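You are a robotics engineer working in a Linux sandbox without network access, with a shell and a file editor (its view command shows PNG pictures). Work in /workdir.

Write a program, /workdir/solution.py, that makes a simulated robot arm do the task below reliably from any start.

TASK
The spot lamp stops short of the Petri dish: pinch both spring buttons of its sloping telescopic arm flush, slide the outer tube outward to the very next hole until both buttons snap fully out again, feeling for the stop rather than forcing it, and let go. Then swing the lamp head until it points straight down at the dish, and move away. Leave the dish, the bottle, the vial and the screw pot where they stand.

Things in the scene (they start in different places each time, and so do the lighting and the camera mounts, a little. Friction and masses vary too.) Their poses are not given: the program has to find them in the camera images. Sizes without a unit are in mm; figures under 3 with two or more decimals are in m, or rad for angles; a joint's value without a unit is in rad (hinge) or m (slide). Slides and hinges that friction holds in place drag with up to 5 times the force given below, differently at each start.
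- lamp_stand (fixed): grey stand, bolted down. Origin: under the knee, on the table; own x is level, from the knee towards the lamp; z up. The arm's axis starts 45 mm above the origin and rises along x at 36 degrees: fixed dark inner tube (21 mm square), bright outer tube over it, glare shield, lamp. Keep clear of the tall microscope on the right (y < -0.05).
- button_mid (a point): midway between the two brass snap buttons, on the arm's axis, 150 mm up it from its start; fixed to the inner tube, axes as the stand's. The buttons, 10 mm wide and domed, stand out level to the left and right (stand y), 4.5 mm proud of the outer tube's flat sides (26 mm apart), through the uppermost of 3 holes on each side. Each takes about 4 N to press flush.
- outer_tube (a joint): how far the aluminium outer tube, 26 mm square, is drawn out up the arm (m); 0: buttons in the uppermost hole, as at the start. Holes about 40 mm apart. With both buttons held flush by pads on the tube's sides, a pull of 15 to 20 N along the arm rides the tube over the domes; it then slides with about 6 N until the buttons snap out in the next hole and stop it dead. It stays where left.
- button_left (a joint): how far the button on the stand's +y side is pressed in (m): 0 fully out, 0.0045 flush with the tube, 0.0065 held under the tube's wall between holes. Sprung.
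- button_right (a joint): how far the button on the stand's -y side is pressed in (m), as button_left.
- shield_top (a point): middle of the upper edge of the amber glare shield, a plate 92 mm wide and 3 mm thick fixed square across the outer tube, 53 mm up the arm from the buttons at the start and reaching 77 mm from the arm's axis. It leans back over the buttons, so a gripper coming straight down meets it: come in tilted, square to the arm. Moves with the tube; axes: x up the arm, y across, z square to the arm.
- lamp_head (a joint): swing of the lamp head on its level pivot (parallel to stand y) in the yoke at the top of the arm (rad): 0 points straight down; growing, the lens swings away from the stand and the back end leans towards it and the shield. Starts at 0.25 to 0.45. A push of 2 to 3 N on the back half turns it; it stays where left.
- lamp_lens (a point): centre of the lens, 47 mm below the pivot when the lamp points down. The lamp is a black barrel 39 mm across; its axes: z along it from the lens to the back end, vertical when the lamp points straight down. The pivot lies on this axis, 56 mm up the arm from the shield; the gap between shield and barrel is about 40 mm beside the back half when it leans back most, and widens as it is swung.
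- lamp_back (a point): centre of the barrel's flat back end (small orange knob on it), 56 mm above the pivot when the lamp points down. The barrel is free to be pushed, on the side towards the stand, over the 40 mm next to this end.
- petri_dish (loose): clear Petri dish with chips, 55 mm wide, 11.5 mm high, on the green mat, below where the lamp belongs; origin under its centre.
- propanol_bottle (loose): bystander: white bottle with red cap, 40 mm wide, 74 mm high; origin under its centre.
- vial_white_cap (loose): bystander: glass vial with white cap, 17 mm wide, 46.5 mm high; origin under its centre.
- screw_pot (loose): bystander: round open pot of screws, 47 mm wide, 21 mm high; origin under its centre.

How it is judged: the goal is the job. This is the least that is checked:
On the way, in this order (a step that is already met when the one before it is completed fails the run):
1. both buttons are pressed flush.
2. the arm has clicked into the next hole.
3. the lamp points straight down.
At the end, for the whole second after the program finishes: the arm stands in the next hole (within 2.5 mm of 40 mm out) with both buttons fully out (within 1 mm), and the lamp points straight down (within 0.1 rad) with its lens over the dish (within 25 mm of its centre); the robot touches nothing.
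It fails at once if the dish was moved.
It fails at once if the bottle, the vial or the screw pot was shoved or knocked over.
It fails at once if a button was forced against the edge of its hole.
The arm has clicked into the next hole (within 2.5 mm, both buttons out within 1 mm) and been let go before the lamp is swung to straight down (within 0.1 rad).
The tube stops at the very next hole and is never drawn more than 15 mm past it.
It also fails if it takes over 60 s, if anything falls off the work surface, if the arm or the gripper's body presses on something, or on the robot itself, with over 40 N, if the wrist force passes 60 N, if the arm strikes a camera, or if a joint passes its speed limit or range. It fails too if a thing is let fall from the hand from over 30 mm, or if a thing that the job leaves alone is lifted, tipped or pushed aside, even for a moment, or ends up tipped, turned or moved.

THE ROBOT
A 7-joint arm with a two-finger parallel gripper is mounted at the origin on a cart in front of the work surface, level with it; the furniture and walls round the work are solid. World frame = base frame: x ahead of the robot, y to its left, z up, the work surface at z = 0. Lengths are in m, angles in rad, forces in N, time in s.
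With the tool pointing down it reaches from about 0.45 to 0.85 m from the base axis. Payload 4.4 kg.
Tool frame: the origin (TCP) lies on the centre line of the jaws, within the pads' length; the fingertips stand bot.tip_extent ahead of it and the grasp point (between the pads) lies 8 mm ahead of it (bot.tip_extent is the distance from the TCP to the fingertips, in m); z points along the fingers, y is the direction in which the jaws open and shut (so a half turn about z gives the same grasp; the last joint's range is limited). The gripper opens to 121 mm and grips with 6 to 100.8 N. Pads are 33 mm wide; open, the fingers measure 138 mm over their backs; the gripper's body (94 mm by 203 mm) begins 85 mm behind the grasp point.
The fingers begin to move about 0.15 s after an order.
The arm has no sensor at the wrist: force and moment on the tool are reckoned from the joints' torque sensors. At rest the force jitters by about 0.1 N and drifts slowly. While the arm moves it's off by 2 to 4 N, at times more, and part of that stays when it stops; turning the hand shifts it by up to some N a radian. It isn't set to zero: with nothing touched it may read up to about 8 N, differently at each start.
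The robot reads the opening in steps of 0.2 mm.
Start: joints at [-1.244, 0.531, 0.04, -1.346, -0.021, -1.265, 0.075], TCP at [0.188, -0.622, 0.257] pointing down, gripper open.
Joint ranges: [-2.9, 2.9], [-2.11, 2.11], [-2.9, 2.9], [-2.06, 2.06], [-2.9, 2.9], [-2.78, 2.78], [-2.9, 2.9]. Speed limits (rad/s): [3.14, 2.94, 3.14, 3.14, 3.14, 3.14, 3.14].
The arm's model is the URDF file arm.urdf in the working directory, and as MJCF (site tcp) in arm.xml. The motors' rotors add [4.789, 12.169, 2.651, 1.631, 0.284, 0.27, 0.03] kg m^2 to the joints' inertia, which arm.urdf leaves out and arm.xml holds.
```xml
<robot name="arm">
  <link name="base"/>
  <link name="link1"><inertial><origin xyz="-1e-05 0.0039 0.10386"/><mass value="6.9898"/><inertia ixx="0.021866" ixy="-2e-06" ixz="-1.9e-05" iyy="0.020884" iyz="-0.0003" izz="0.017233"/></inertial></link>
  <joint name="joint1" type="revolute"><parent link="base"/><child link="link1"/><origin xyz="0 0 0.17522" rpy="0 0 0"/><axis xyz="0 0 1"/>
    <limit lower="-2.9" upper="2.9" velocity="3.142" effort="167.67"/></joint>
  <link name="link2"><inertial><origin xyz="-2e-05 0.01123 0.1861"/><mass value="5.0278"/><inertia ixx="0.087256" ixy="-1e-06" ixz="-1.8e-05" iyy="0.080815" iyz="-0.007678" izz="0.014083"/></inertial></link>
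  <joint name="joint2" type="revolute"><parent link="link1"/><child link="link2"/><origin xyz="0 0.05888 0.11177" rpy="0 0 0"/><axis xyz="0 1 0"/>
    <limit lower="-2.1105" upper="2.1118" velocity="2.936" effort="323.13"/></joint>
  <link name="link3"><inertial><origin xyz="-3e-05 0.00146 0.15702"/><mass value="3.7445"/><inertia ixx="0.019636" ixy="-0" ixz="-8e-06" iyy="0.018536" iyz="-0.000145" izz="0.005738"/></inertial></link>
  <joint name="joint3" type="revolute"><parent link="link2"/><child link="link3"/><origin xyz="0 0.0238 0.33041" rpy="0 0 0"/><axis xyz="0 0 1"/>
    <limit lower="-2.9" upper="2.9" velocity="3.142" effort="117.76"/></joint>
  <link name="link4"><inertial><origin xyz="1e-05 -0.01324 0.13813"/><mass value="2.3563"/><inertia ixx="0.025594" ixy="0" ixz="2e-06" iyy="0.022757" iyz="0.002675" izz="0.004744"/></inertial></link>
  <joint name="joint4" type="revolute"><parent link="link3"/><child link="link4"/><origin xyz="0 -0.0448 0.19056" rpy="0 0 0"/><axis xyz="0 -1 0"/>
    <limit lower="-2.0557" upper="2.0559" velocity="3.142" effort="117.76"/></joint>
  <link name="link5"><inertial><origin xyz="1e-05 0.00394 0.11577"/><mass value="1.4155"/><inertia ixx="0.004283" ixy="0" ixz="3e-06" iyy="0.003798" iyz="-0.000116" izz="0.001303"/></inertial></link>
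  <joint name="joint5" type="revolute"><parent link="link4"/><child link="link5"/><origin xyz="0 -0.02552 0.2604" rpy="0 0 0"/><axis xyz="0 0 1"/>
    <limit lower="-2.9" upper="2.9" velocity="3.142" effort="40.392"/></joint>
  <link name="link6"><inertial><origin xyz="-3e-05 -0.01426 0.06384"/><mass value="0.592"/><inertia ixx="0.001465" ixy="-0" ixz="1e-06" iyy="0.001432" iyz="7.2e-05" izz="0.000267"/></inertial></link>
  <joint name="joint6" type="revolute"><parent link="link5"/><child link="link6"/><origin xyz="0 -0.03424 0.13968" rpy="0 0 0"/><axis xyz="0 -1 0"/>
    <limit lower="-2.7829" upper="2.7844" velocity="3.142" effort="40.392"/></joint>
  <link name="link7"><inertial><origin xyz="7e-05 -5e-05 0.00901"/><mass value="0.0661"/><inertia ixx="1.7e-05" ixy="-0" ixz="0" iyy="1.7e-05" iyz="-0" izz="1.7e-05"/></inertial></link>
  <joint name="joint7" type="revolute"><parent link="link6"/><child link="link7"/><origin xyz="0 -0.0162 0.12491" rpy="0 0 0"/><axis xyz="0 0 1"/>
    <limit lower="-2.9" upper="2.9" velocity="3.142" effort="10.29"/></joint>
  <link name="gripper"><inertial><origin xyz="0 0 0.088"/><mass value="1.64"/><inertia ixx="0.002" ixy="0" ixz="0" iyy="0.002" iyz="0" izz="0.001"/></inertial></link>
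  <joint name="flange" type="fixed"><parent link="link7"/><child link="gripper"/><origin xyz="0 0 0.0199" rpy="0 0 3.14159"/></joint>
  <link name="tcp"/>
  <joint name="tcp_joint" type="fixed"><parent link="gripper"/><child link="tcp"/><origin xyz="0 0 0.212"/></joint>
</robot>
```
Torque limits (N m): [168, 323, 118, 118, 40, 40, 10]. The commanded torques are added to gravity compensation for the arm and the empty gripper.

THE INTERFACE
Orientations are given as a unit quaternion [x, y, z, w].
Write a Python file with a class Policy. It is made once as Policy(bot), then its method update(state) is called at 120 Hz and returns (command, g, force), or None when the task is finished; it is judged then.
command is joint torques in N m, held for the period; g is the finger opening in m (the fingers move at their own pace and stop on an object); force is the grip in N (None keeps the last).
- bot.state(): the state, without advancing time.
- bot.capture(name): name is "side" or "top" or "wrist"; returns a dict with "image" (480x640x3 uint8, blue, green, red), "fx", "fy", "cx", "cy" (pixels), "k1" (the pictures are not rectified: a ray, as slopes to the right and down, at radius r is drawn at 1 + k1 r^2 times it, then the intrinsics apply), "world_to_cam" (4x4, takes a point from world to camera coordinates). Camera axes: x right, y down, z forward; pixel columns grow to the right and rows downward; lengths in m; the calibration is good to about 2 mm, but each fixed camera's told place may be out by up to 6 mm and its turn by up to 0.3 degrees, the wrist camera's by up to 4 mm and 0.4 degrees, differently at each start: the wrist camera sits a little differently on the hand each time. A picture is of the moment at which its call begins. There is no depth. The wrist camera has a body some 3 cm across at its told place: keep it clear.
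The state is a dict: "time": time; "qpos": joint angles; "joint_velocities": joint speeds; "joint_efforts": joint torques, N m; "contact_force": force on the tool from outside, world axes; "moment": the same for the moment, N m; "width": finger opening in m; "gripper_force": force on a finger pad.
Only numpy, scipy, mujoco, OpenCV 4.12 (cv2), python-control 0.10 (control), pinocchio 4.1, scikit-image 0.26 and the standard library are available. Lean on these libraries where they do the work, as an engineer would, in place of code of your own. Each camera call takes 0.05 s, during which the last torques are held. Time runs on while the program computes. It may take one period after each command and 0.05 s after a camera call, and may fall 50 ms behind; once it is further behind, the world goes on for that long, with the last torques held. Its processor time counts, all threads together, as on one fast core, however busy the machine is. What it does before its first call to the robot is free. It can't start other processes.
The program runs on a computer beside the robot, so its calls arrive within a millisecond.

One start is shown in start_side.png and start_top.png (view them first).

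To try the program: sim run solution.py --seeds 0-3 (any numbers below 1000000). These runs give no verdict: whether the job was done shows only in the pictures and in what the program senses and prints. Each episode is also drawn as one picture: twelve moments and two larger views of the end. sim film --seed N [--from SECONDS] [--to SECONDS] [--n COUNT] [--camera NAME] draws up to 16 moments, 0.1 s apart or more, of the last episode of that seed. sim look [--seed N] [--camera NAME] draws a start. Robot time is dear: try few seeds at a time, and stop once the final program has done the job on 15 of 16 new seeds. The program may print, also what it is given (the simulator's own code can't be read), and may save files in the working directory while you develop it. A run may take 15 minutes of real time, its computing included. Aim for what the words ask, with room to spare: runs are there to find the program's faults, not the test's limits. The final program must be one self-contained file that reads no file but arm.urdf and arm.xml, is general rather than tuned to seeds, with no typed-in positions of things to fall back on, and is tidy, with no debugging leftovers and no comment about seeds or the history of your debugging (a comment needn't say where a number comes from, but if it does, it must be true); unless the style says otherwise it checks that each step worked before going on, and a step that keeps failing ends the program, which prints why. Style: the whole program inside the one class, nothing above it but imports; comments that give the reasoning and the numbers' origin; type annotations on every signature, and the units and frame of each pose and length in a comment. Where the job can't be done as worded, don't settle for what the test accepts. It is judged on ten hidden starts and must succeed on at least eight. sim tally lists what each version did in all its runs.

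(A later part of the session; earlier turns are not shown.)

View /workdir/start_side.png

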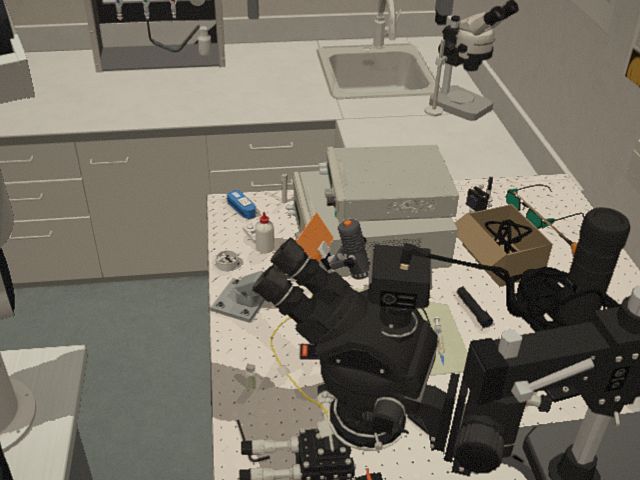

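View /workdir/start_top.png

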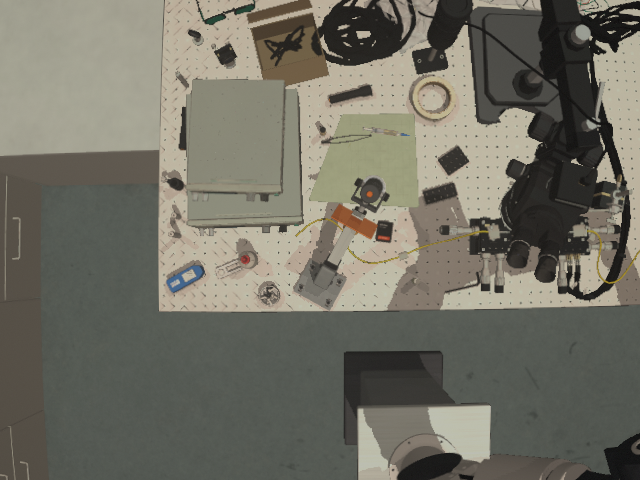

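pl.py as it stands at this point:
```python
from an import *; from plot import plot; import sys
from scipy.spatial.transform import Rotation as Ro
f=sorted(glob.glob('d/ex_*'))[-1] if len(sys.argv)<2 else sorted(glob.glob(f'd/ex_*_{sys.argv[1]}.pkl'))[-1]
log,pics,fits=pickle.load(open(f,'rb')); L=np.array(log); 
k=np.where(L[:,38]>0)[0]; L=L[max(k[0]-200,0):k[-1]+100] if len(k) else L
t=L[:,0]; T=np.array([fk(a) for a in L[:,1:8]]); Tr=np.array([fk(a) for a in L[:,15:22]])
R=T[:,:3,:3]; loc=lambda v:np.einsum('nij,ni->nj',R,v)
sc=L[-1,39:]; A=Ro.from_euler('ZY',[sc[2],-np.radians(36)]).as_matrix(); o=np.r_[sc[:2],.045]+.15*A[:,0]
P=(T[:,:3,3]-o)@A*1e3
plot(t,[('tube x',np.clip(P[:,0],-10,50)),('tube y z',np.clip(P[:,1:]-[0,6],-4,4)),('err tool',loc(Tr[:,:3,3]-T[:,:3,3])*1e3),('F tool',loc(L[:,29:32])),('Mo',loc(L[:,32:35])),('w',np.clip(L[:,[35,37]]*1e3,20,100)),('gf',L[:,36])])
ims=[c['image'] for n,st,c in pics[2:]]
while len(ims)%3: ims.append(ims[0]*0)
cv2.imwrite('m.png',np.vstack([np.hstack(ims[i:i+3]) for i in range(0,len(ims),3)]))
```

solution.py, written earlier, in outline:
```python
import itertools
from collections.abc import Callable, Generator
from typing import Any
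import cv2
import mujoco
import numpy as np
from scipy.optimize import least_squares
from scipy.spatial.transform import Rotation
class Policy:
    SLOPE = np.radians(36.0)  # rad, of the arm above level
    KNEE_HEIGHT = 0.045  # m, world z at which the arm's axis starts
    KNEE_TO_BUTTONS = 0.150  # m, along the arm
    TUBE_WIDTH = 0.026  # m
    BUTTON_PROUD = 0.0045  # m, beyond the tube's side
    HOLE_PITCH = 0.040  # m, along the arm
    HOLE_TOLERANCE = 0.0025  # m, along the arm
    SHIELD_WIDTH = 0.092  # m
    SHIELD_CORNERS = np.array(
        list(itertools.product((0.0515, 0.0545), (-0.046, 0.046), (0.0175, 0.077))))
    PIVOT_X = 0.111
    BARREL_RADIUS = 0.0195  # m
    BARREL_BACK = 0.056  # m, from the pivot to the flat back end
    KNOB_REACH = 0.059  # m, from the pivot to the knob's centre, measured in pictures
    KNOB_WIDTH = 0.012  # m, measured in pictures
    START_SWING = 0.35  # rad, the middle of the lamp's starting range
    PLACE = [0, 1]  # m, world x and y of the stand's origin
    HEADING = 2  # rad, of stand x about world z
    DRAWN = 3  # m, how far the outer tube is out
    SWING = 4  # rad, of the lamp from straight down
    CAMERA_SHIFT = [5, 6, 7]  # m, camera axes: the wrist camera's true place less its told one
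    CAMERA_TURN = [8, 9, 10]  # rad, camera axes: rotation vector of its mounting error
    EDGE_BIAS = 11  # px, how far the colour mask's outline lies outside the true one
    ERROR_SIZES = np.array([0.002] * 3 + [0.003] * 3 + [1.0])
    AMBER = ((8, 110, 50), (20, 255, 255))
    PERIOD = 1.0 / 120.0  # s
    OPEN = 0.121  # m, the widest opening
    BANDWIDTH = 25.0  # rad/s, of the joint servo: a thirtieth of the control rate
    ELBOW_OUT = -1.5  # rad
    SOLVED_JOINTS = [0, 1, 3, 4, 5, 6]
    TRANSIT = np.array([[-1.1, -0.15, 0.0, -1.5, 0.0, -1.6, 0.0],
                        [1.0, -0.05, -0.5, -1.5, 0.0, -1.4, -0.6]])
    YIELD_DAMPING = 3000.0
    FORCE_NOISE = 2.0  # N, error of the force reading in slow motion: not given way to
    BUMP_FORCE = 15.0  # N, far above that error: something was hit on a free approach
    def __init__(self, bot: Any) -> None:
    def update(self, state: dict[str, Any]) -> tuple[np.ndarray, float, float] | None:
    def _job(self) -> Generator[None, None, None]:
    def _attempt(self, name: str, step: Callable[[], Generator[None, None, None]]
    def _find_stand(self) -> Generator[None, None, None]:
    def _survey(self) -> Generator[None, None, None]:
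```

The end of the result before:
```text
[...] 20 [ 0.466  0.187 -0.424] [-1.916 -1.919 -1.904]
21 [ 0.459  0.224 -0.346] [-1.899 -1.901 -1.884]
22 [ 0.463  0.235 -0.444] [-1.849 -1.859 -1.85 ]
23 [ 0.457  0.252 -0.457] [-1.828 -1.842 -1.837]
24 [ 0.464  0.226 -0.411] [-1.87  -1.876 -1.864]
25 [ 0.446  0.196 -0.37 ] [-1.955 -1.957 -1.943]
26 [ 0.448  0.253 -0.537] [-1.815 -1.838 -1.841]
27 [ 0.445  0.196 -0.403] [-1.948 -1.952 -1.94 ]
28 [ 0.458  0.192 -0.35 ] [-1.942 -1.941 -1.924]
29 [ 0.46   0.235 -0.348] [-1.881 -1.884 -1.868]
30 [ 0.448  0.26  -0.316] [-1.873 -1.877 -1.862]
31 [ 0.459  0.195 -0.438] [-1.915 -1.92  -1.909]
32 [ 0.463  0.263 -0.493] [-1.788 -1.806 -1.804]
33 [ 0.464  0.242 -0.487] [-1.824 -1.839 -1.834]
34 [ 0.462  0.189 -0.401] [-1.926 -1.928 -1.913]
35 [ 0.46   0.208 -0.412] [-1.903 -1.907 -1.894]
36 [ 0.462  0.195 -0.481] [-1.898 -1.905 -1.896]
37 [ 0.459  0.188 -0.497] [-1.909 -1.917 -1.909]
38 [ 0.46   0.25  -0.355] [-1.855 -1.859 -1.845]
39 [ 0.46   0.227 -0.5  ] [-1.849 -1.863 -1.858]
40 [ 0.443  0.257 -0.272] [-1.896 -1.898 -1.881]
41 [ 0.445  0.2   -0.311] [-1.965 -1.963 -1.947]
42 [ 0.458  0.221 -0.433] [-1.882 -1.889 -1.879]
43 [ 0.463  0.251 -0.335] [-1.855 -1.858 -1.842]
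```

```bash
cd /workdir; cat > fault.py <<'E'

Dev = Policy
class Policy(Dev):
    n1=0; n2=0
    def _draw_tube(s):
        s.n1+=1
        for _ in super()._draw_tube():
            if s.n1==1 and s.scene[3]>.022: raise RuntimeError('injected')
            yield
    def _push_barrel(s):
        s.n2+=1
        if s.n2==1: s.BARREL_RADIUS=.0135
        yield from super()._push_barrel()
        s.BARREL_RADIUS=.0195
E
cat solution.py tail.py fault.py > dev.py; sim run dev.py --seeds 8; python pl.py; sed -n 14,345p solution.py; awk 'length>100' solution.py
```

View /workdir/p.png

```text
seed 8: ran (54.13 s)
  peaks (forces smoothed over 0.04 s; joint_speed as a share of its limit): {'wrist_N': 26.15, 'joint_speed': 0.62}
  printed:
    7.5 fit 0.033 [ 0.4562  0.26   -0.3577  0.      0.3507  0.0003 -0.0007 -0.0013 -0.0022  0.     -0.0001 -1.0466] [(0.24, 0.13), (0.14, 0.06)]
    8.4 fit 0.038 [ 0.4563  0.26   -0.358   0.      0.3465  0.0007 -0.0008 -0.0022 -0.0014  0.0011  0.0005 -1.0921] [(0.27, 0.13), (0.19, 0.16), (0.37, 0.08)]
    9.4 fit 0.004 [-0.      0.3449] [(0.39, 0.13)]
       proud 1.0 4.8
       proud -1.0 4.3
    Trouble drawing out the arm: injected
    17.0 release w=0.0259 gf=70.0 tube [19.0378 -0.2417  6.004 ] pivot [ -0.2417 -95.743   62.14  ] drawn 0.022
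    19.9 fit 0.001 [0.0219 0.3485] [(0.24, 0.26)]
       proud 1.0 3.6
       proud -1.0 0.0
    29.3 release w=0.0259 gf=70.0 tube [38.6224 -0.1605  5.941 ] pivot [ -0.1605 -95.6983  62.1855] drawn 0.0416
    32.0 fit 0.003 [0.0411 0.3439] [(0.26, 0.49)]
       proud 1.0 4.7
       proud -1.0 4.1
    34.9 fit 0.006 [0.0411 0.3456] [(0.41, 0.28)]
    39.9 release w=0.0802 gf=5.9 tube [206.4638  -0.0579  29.3628] pivot [ -0.0579  26.742  -55.7237] drawn 0.0411
    42.6 fit 0.005 [ 0.0413 -0.1409] [(0.43, 0.38)]
    Trouble swinging the lamp: the lamp is -0.14 rad off straight down
    43.8 fit 0.002 [ 0.0412 -0.1421] [(0.42, 0.23)]
    48.9 release w=0.0800 gf=3.6 tube [167.6737   0.0209  55.8257] pivot [  0.0209 -20.3177 -54.2427] drawn 0.0412
    51.6 fit 0.003 [ 0.0412 -0.0132] [(0.47, 0.29)]
    Done: arm 41.2 mm out, lamp -0.013 rad from straight down.
    saved 1993
seed 8 drawn, picture: /workdir/pics/film_9_8.png
1 run

    1. The top camera finds the stand roughly. Wrist pictures of the amber shield and the
       lamp's orange knob then fix its pose, together with the wrist camera's mounting error.
    2. The pads pinch the buttons flush and draw the tube out, under a force limit that sits
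       just above the measured drag, until the tube stalls in the next hole.
    3. The open jaws come down astride the lamp's back half, and one pad pushes the barrel
       upright. Wrist pictures confirm the tube, the buttons and the lamp's angle.

    Units are m, rad, N and s; px are pixels. Frames:
      world  the robot's base: x ahead, y left, z up, the table at z = 0.
      stand  axes only: x level from the knee towards the lamp, y left, z up.
      tube   origin midway between the buttons: x up the arm, y left, z square to the arm.
      tool   origin at the TCP: z along the fingers, y across the jaws, the camera on +x.
    Steps are generators that yield once per control period and raise RuntimeError on failure.
    """

    # The lamp, from the task's description unless said otherwise.
    SLOPE = np.radians(36.0)  # rad, of the arm above level
    KNEE_HEIGHT = 0.045  # m, world z at which the arm's axis starts
    KNEE_TO_BUTTONS = 0.150  # m, along the arm
    TUBE_WIDTH = 0.026  # m
    BUTTON_PROUD = 0.0045  # m, beyond the tube's side
    HOLE_PITCH = 0.040  # m, along the arm
    HOLE_TOLERANCE = 0.0025  # m, along the arm
    SHIELD_WIDTH = 0.092  # m
    # m, tube frame, tube not drawn out. The lower edge (z = 17.5 mm) was measured in pictures.
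    SHIELD_CORNERS = np.array(
        list(itertools.product((0.0515, 0.0545), (-0.046, 0.046), (0.0175, 0.077))))
    # m, tube x of the lamp's pivot, tube not drawn out. Measured in pictures against the
    # shield's outline: 2 mm more than the description's 53 + 56 mm.
    PIVOT_X = 0.111
    BARREL_RADIUS = 0.0195  # m
    BARREL_BACK = 0.056  # m, from the pivot to the flat back end
    KNOB_REACH = 0.059  # m, from the pivot to the knob's centre, measured in pictures
    KNOB_WIDTH = 0.012  # m, measured in pictures
    START_SWING = 0.35  # rad, the middle of the lamp's starting range

    # The scene estimate is one vector; these are the places in it.
    PLACE = [0, 1]  # m, world x and y of the stand's origin
    HEADING = 2  # rad, of stand x about world z
    DRAWN = 3  # m, how far the outer tube is out
    SWING = 4  # rad, of the lamp from straight down
    CAMERA_SHIFT = [5, 6, 7]  # m, camera axes: the wrist camera's true place less its told one
    CAMERA_TURN = [8, 9, 10]  # rad, camera axes: rotation vector of its mounting error
    EDGE_BIAS = 11  # px, how far the colour mask's outline lies outside the true one
    # Expected size of the last seven: about half the stated 4 mm and 0.4 degrees, and a pixel.
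    ERROR_SIZES = np.array([0.002] * 3 + [0.003] * 3 + [1.0])

    # OpenCV HSV bounds. Shield and knob show hues of 10 to 16 and saturations above 150.
    AMBER = ((8, 110, 50), (20, 255, 255))

    # The robot.
    PERIOD = 1.0 / 120.0  # s
    OPEN = 0.121  # m, the widest opening
    BANDWIDTH = 25.0  # rad/s, of the joint servo: a thirtieth of the control rate
    # The tilted grip lies so near the base that an upright elbow would fold past its limit.
    # Joint 3 is held here instead, which swings the elbow left, away from the microscope.
    ELBOW_OUT = -1.5  # rad
    SOLVED_JOINTS = [0, 1, 3, 4, 5, 6]
    # rad, joint angles: draw in and rise, then swing round with the TCP over 0.5 m high and
    # under 0.45 m from the base axis, which passes inside and above the microscope.
    TRANSIT = np.array([[-1.1, -0.15, 0.0, -1.5, 0.0, -1.6, 0.0],
                        [1.0, -0.05, -0.5, -1.5, 0.0, -1.4, -0.6]])
    # N s/m: the hand gives way to a force at force / this. Twice the servo's own damping
    # (up to 1500 N s/m at the TCP in the tilted grip), so that the force loop does not ring.
    YIELD_DAMPING = 3000.0
    FORCE_NOISE = 2.0  # N, error of the force reading in slow motion: not given way to
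    BUMP_FORCE = 15.0  # N, far above that error: something was hit on a free approach

    def __init__(self, bot: Any) -> None:
        self.model = mujoco.MjModel.from_xml_path("arm.xml")
        self.model.opt.gravity[:] = 0.0  # the robot compensates gravity itself
        self.data = mujoco.MjData(self.model)
        self.bot = bot
        self.state = bot.state()
        self.elapsed = self.PERIOD  # s, since the previous update
        self.q_goal = self.state["qpos"].copy()  # rad
        self.v_goal = np.zeros(7)  # rad/s
        self.a_goal = np.zeros(7)  # rad/s^2
        self.integral = np.zeros(7)  # N m
        self.engaged = False  # the fingers are round the tube or the barrel
        self.yielding = False  # the hand is giving way to contact in this period
        self.opening = self.OPEN  # m
        self.grip = 20.0  # N
        self.force = self.state["contact_force"].copy()  # N, world axes, smoothed
        self.force_zero = self.force.copy()  # N, world axes, the reading with nothing touched
        self.drags: list[float] = []  # N, pulls measured while the tube slid freely
        self.scene = np.zeros(12)
        self.camera_y = 0.0  # m, tool y of the wrist camera
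        self.job = self._job()

    # ------------------------------------------------------------------ the job

    def update(self, state: dict[str, Any]) -> tuple[np.ndarray, float, float] | None:
        """Advances the job by a period; gives torques (N m), opening (m) and grip (N)."""
        self.elapsed = (state["time"] - self.state["time"]) or self.PERIOD
        self.state = state
        self.yielding = False
        self.force += 0.25 * (state["contact_force"] - self.force)  # smooths over 30 ms
        try:
            next(self.job)
        except StopIteration:
            return None
        except RuntimeError as error:
            print(f"Giving up: {error}")
            return None
        return self._torques(), self.opening, self.grip

    def _job(self) -> Generator[None, None, None]:
        yield from self._attempt("finding the stand", self._find_stand)
        for joints in self.TRANSIT:
            yield from self._move_joints(joints)
        overview = self._solve(*self._lamp_view(), self._elbow_out_guess())
        yield from self._move_joints(overview)
        yield from self._attempt("measuring the stand", self._survey)
        yield from self._attempt("drawing out the arm", self._extend_arm)
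        yield from self._move(*self._tube_view(0.15))
        yield from self._attempt("swinging the lamp", self._aim_lamp)
        # m, world: from above the lamp, higher still and back towards the robot.
        tcp, axes = self._lamp_view()
        yield from self._move(tcp + [-0.12, 0.05, 0.08], axes)
        yield from self._wait(0.2)
        print(f"Done: arm {1000 * self.scene[self.DRAWN]:.1f} mm out, "
              f"lamp {self.scene[self.SWING]:.3f} rad from straight down.")

    def _attempt(self, name: str, step: Callable[[], Generator[None, None, None]]
                 ) -> Generator[None, None, None]:
        """Runs a step, up to three times; after a failure the hand first gets clear."""
        for _ in range(3):
            try:
                yield from step()
                return
            except RuntimeError as error:
                print(f"Trouble {name}: {error}")
                if self.engaged:
                    yield from self._release()
                yield from self._wait(0.2)
        raise RuntimeError(f"{name} failed three times")

    def _find_stand(self) -> Generator[None, None, None]:
        """Rough pose (about 10 mm) from the top camera: the shield with the knob before it."""
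        wrist_camera = np.linalg.inv(self.bot.capture("wrist")["world_to_cam"])[:3, 3]  # m, world
        tcp, axes, _ = self._kinematics(self.state["qpos"])
        self.camera_y = (wrist_camera - tcp) @ axes[:, 1]
        yield
        picture = self.bot.capture("top")
        blobs = self._amber_blobs(picture)
        hsv = cv2.cvtColor(picture["image"], cv2.COLOR_BGR2HSV)
        # With the stand put at the world's origin, the model gives the heights to look at.
        scene = np.zeros(12)
        scene[self.SWING] = self.START_SWING
        corners, knob = self._landmarks(scene)  # m, world
        shield = corners.mean(axis=0)  # m, world
        plates, knobs = [], []
        for blob in blobs:
            outline = self._unproject(picture, blob, shield[2])  # m, world xy
            _, sides, _ = cv2.minAreaRect(outline.astype(np.float32))
            centre = self._centroid(blob)[None]  # px
            if abs(max(sides) - self.SHIELD_WIDTH) < 0.02 and 0.02 < min(sides) < 0.06:
                plates.append(self._unproject(picture, centre, shield[2])[0])
            elif (all(0.5 < side / self.KNOB_WIDTH < 1.5 for side in sides)
                  and self._on_black_disc(hsv, centre[0])):
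                knobs.append(self._unproject(picture, centre, knob[2])[0])
        pairs = [(abs(np.linalg.norm(k - p) - (knob[0] - shield[0])), p, k - p)
                 for p in plates for k in knobs]
        misfits = [pair[0] for pair in pairs]  # m
        if min(misfits, default=np.inf) > 0.02:
            raise RuntimeError("the top camera shows no shield with the lamp's knob beside it")
        _, plate, forward = pairs[int(np.argmin(misfits))]  # m, world xy
        scene[self.PLACE] = plate - shield[0] * forward / np.linalg.norm(forward)
        scene[self.HEADING] = np.arctan2(forward[1], forward[0])
        self.scene = scene
        yield

    def _survey(self) -> Generator[None, None, None]:
        """Exact pose from three wrist pictures.

        The hand turns a quarter between them, so an error in the camera's mounting moves the
        stand differently in each, and the fit can tell the two apart.
        """
        unknowns = [i for i in range(len(self.scene)) if i != self.DRAWN]
        if self._is_low():
            yield from self._move(*self._tube_view(0.15))
        views = [(yield from self._look(*self._lamp_view())),
                 (yield from self._look(*self._tube_view(0.15)))]
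        self._fit(views, unknowns)
        yield
        views.append((yield from self._look(*self._tube_view(0.08))))
        self._fit(views, unknowns)
        yield

    def _extend_arm(self) -> Generator[None, None, None]:
        """Pinches, draws the tube to the next hole and lets go, unless it is already there."""
        seated = yield from self._inspect_arm()
        if not seated and self.scene[self.DRAWN] < self.HOLE_PITCH:
            yield from self._pinch()
            yield from self._draw_tube()
            yield from self._release()
            seated = yield from self._inspect_arm()
        if not seated:
            raise RuntimeError(f"the tube stands {1000 * self.scene[self.DRAWN]:.1f} mm out and "
                               "is not seen in the next hole with both buttons out")

    def _inspect_arm(self) -> Generator[None, None, bool]:
        """Measures the tube by eye; true if it is in the next hole with both buttons out."""
        view = yield from self._look(*self._tube_view(0.08))
        self._fit([view], [self.DRAWN, self.SWING])
        yield
        # m. Adding the two sides cancels any sideways error of the estimate. A button may be
        # 1 mm short of fully out, and each tip loses up to half a millimetre to blur.
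        proud = self._button_proud(view, 1.0) + self._button_proud(view, -1.0)
        return bool(abs(self.scene[self.DRAWN] - self.HOLE_PITCH) < self.HOLE_TOLERANCE
                    and proud > 2 * self.BUTTON_PROUD - 0.002)

    def _pinch(self) -> Generator[None, None, None]:
        """Closes the pads on the tube's uppermost holes, which presses the buttons flush."""
        origin, tube = self._tube_frame(self.scene)
        axes = tube * [1, -1, -1]  # tool axes in the world: square to the arm, camera up-arm
        # m, world. 3 mm down the arm keeps the gripper's body (47 mm) off the shield (51.5 mm),
        # yet leaves the next hole (40 mm down) uncovered by the pads (16.5 mm each way). The
        # fingertips reach the tube's underside, so the pads cover the whole button.
        tcp = origin + tube @ [self.scene[self.DRAWN] - 0.003, 0.0,
                               self.bot.tip_extent - self.TUBE_WIDTH / 2]
        self.opening = 0.060  # m: 12 mm clear of each button
        yield from self._move(tcp + 0.06 * tube[:, 2], axes)
        yield from self._guard(self._move(tcp, axes, speed=0.05), self.BUMP_FORCE)
        # The pull is at most 50 N; two pads at 70 N hold that down to a friction of 0.36.
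        self.grip = 70.0
        self.opening = self.TUBE_WIDTH + 2 * self.BUTTON_PROUD + 0.008
        yield from self._wait(0.5)
        self.force_zero = self.force.copy()  # at rest, with nothing touched yet
        # Closing slowly lets the hand centre itself on the tube before the grip builds up.
        for _ in self._progress(1.6):
            self.opening = max(self.opening - 0.020 * self.elapsed, 0.0)
            yield from self._give_way(np.zeros(3), [self.FORCE_NOISE] * 3)
        if abs(self.state["width"] - self.TUBE_WIDTH) > 0.001:
            raise RuntimeError(f"the jaws stopped at {1000 * self.state['width']:.1f} mm, "
                               "so the buttons are not flush")

    def _draw_tube(self) -> Generator[None, None, None]:
        """Pulls along the arm, giving way sideways, until the tube stalls under a light pull."""
        up_arm = self._tube_frame(self.scene)[1][:, 0]  # world
        start = self._kinematics(self.state["qpos"])[0]  # m, world
        first = self.scene[self.DRAWN]  # m
        mark, mark_time = first, self.state["time"]  # where (m) and when it last advanced
        while True:
            drawn = first + (self._kinematics(self.state["qpos"])[0] - start) @ up_arm  # m
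            self.scene[self.DRAWN] = drawn
            pull = -(self.force - self.force_zero) @ up_arm  # N
            if drawn > mark + 0.0002:
                mark, mark_time = drawn, self.state["time"]
                if drawn > max(0.008, first + 0.001):  # past the domes
                    self.drags.append(pull)
            # Riding over the domes takes up to 20 N plus up to 24 N of extra drag. Once the
            # drag is known, the pull may exceed it only by a few times the reading's error.
            limit = min(np.median(self.drags) + 8.0, 50.0) if self.drags else 50.0  # N
            near_hole = drawn > self.HOLE_PITCH - 2 * self.HOLE_TOLERANCE
            if self.state["time"] > mark_time + 0.3 and pull > limit - 3.0:
                break
            if drawn > self.HOLE_PITCH + 2 * self.HOLE_TOLERANCE:
                raise RuntimeError("no stop was felt at the next hole")
            if self.state["time"] > mark_time + 3.0:
                raise RuntimeError("the hand does not advance")
            # m/s: 1 mm/s for each newton left below the limit. Creeping near the hole keeps
            # the arm's momentum from hitting the buttons.
            speed = min(0.003 if near_hole else 0.010, 0.001 * (limit - pull))
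            yield from self._give_way(np.array([speed, 0.0, 0.0]),
                                      [np.inf, self.FORCE_NOISE, self.FORCE_NOISE])
        if not near_hole:
            raise RuntimeError(f"the tube stuck {1000 * drawn:.1f} mm out under {pull:.0f} N")

    def _aim_lamp(self) -> Generator[None, None, None]:
        """Pushes the lamp upright and moves away, unless it is upright already."""
        upright = yield from self._inspect_lamp()
        if not upright:
            yield from self._push_barrel()
            yield from self._release()
            upright = yield from self._inspect_lamp()
        if not upright:
            raise RuntimeError(f"the lamp is {self.scene[self.SWING]:.2f} rad off straight down")

    def _inspect_lamp(self) -> Generator[None, None, bool]:
        """Measures the lamp's swing by eye, from well above it; true if it points down."""
        view = yield from self._look(*self._lamp_view())
        self._fit([view], [self.DRAWN, self.SWING])
        yield
        # The task allows 0.1 rad; half of that is left for the error of this measurement.
        return bool(abs(self.scene[self.SWING]) < 0.05)

    def _push_barrel(self) -> Generator[None, None, None]:
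        """Pushes the barrel's back end with one upright pad until the barrel lies flat on it.

        The jaws stand astride the barrel, so the other pad can undo an overshoot. They never
        clamp it: the friction of two pads would lock it at whatever angle it had. The pad
        bears on the rim of the back end, which rises as the lamp swings, and the hand rises
        with it, for a pad that had to slip there could lock the lamp too.
        """
        pivot = self._pivot(self.scene)  # m, world
        axes = self._lamp_view()[1]
        forward = np.sign(self.scene[self.SWING]) * axes[:, 1]  # world, the way to push
        swing = abs(self.scene[self.SWING])  # rad
        rim = np.hypot(self.BARREL_BACK, self.BARREL_RADIUS)  # m, from the pivot
        # m, level distance by which the rim now lies behind the pivot
        lean = self.BARREL_BACK * np.sin(swing) + self.BARREL_RADIUS * np.cos(swing)
        self.opening = 0.080  # m: the idle pad stays over 15 mm clear of the barrel
        self.grip = 70.0  # N, so that the push cannot spread the jaws

        def tcp_for(behind: float) -> np.ndarray:
            """TCP (m, world) that puts the pad's face behind (m) the pivot.

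            The pad overlaps the barrel by about 20 of the 40 mm that are free to be pushed.
            It gains a little on the rim as it goes, so that its friction helps the swing.
            """
            touching = min(behind, lean)  # m
            tips = np.sqrt(rim**2 - touching**2) - 0.022 + 0.15 * (lean - touching)  # m, up
            return (pivot + (self.opening / 2 - behind) * forward
                    + [0.0, 0.0, tips + self.bot.tip_extent])

        def push() -> Generator[None, None, None]:
            for share in self._progress(2.5):
                tcp = tcp_for(start + share * (self.BARREL_RADIUS - start))
                self._follow(self._solve(tcp, axes, self.q_goal))
                yield
            yield from self._wait(0.6)  # the servo's integral takes up the hinge's drag

        start = lean + 0.007  # m: leaves over 20 mm between the finger and the shield
        yield from self._move(tcp_for(start) + [0.0, 0.0, 0.06], axes)
        yield from self._guard(self._move(tcp_for(start), axes, speed=0.05), self.BUMP_FORCE)
        yield from self._guard(push(), 30.0)  # N, twice the hinge's worst drag
        self.scene[self.SWING] = 0.0

    def _release(self) -> Generator[None, None, None]:
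```

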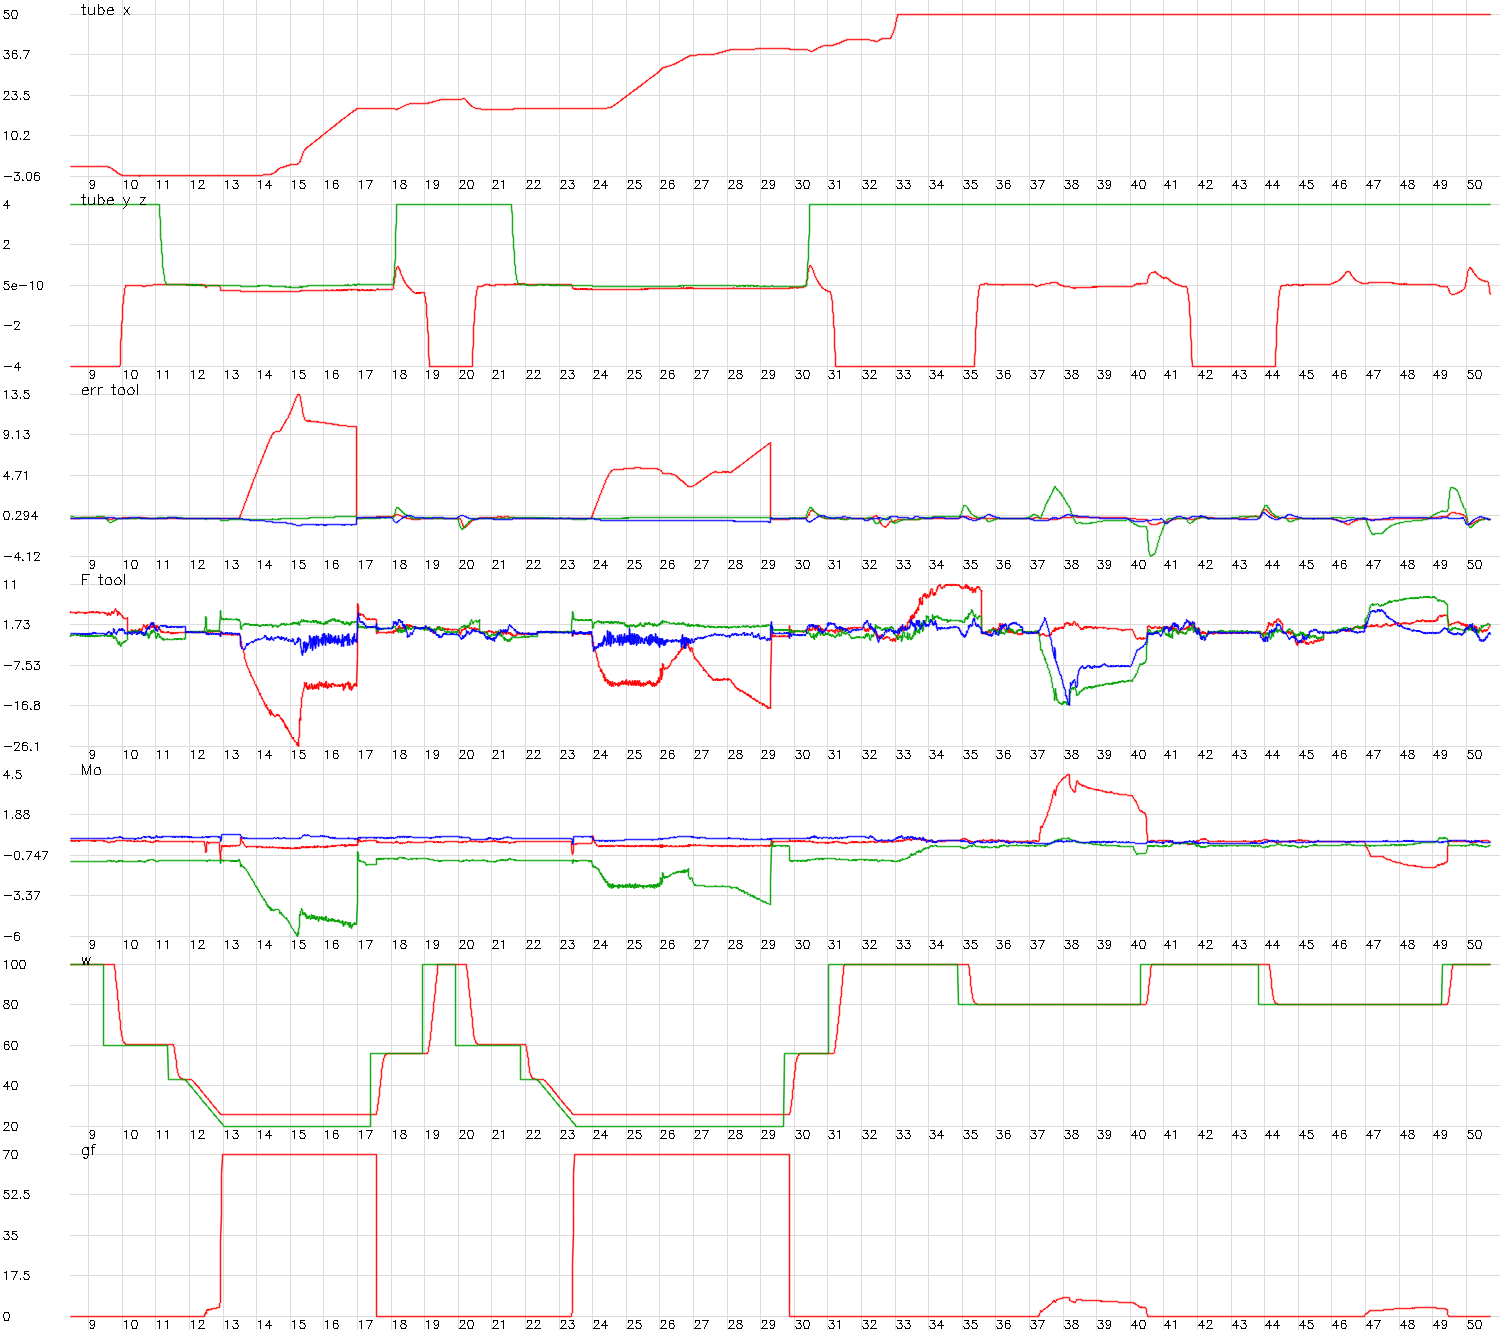

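```bash
cd /workdir; cat > t9.py <<'E'
import pickle,glob,cv2,numpy as np,sys
from solution import Policy
st,c=pickle.load(open(sorted(glob.glob('d/info*'))[0],'rb'))
class B:
    tip_extent=.019
    def state(s): return st
p=Policy(B()); np.set_printoptions(linewidth=250); out=[]
for f in sorted(glob.glob('d/ex_*'))[2:]:
    log,pics,fits=pickle.load(open(f,'rb'))
    for n,sc in fits[2:]:
        v=pics[n-1][2]; o,T=p._tube_frame(sc); p.scene=sc
        if abs(v['world_to_cam'][0,:3]@T[:,1])<.9: continue
        pts=o+np.outer(np.r_[-np.arange(19,13,-1),np.arange(14,20)]*1e-3,T[:,1]); px=p._project(v,sc,pts)
        h=cv2.cvtColor(cv2.remap(v['image'],px[None].astype('f4'),None,1),cv2.COLOR_BGR2HSV)[0]
        print(round(sc[3],3),h[:,0],h[:,1],[round(p._button_proud(v,s)*1e3,1) for s in(-1,1)])
        x,y=px.mean(0).astype(int); out.append(cv2.resize(v['image'][y-15:y+15,x-35:x+35],None,fx=6,fy=6,interpolation=2))
while len(out)%4: out.append(out[0]*0)
cv2.imwrite('m2.png',np.vstack([np.hstack(out[i:i+4]) for i in range(0,len(out),4)]))
E
python t9.py
```

View /workdir/m2.png

```text
0.0 [20 18 16 17 17 17 18 17 17 17 17 18] [ 39  48  75 128 130 109 113 146 140  99  56  46] [4.2, 4.5]
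0.041 [20 18 17 17 18 18 17 18 18 17 18 20] [ 43  60 107 157 164 130 109 164 167 130  67  59] [4.4, 4.6]
-0.0 [21 19 19 19 19 18 19 19 19 22 36 43] [ 15  35  89 141 136  83 118 144 118  50  21  18] [4.2, 3.6]
0.041 [18 18 19 20 18 16 19 20 19 20 30 50] [ 31  63 128 155 137  65 134 160 142  69  17   8] [4.7, 3.8]
-0.0 [22 20 19 21 21 19 20 21 20 20 30 60] [ 25  39 108 164 149  73  99 159 153  66  11   4] [4.2, 3.7]
0.041 [20 20 20 21 21 20 20 21 21 20 21 23] [ 25  50 119 172 160  91 107 166 169 117  47  21] [4.3, 4.3]
0.0 [53 43 22 20 20 20 20 20 20 19 18 19] [ 15  19  55 150 164  96 122 177 171 117  57  42] [3.6, 4.4]
0.041 [70 41 20 20 21 21 20 20 21 20 18 18] [ 11  14  69 161 180 145 104 174 185 144  71  44] [3.7, 4.6]
-0.0 [17 17 17 20 19 18 19 19 20 19 17 22] [ 52  64 122 181 181 127 111 177 183 153  84  41] [4.3, 4.8]
0.022 [33 18 17 17 17 18 24 25 24 26 32 36] [ 12  40  50  51  51  45  96 192 171  78  39  33] [0.0, 3.6]
0.041 [95 18 18 19 19 19 19 19 19 19 22 29] [  7  25 103 174 185 142  82 162 185 146  74  47] [4.1, 4.7]
```

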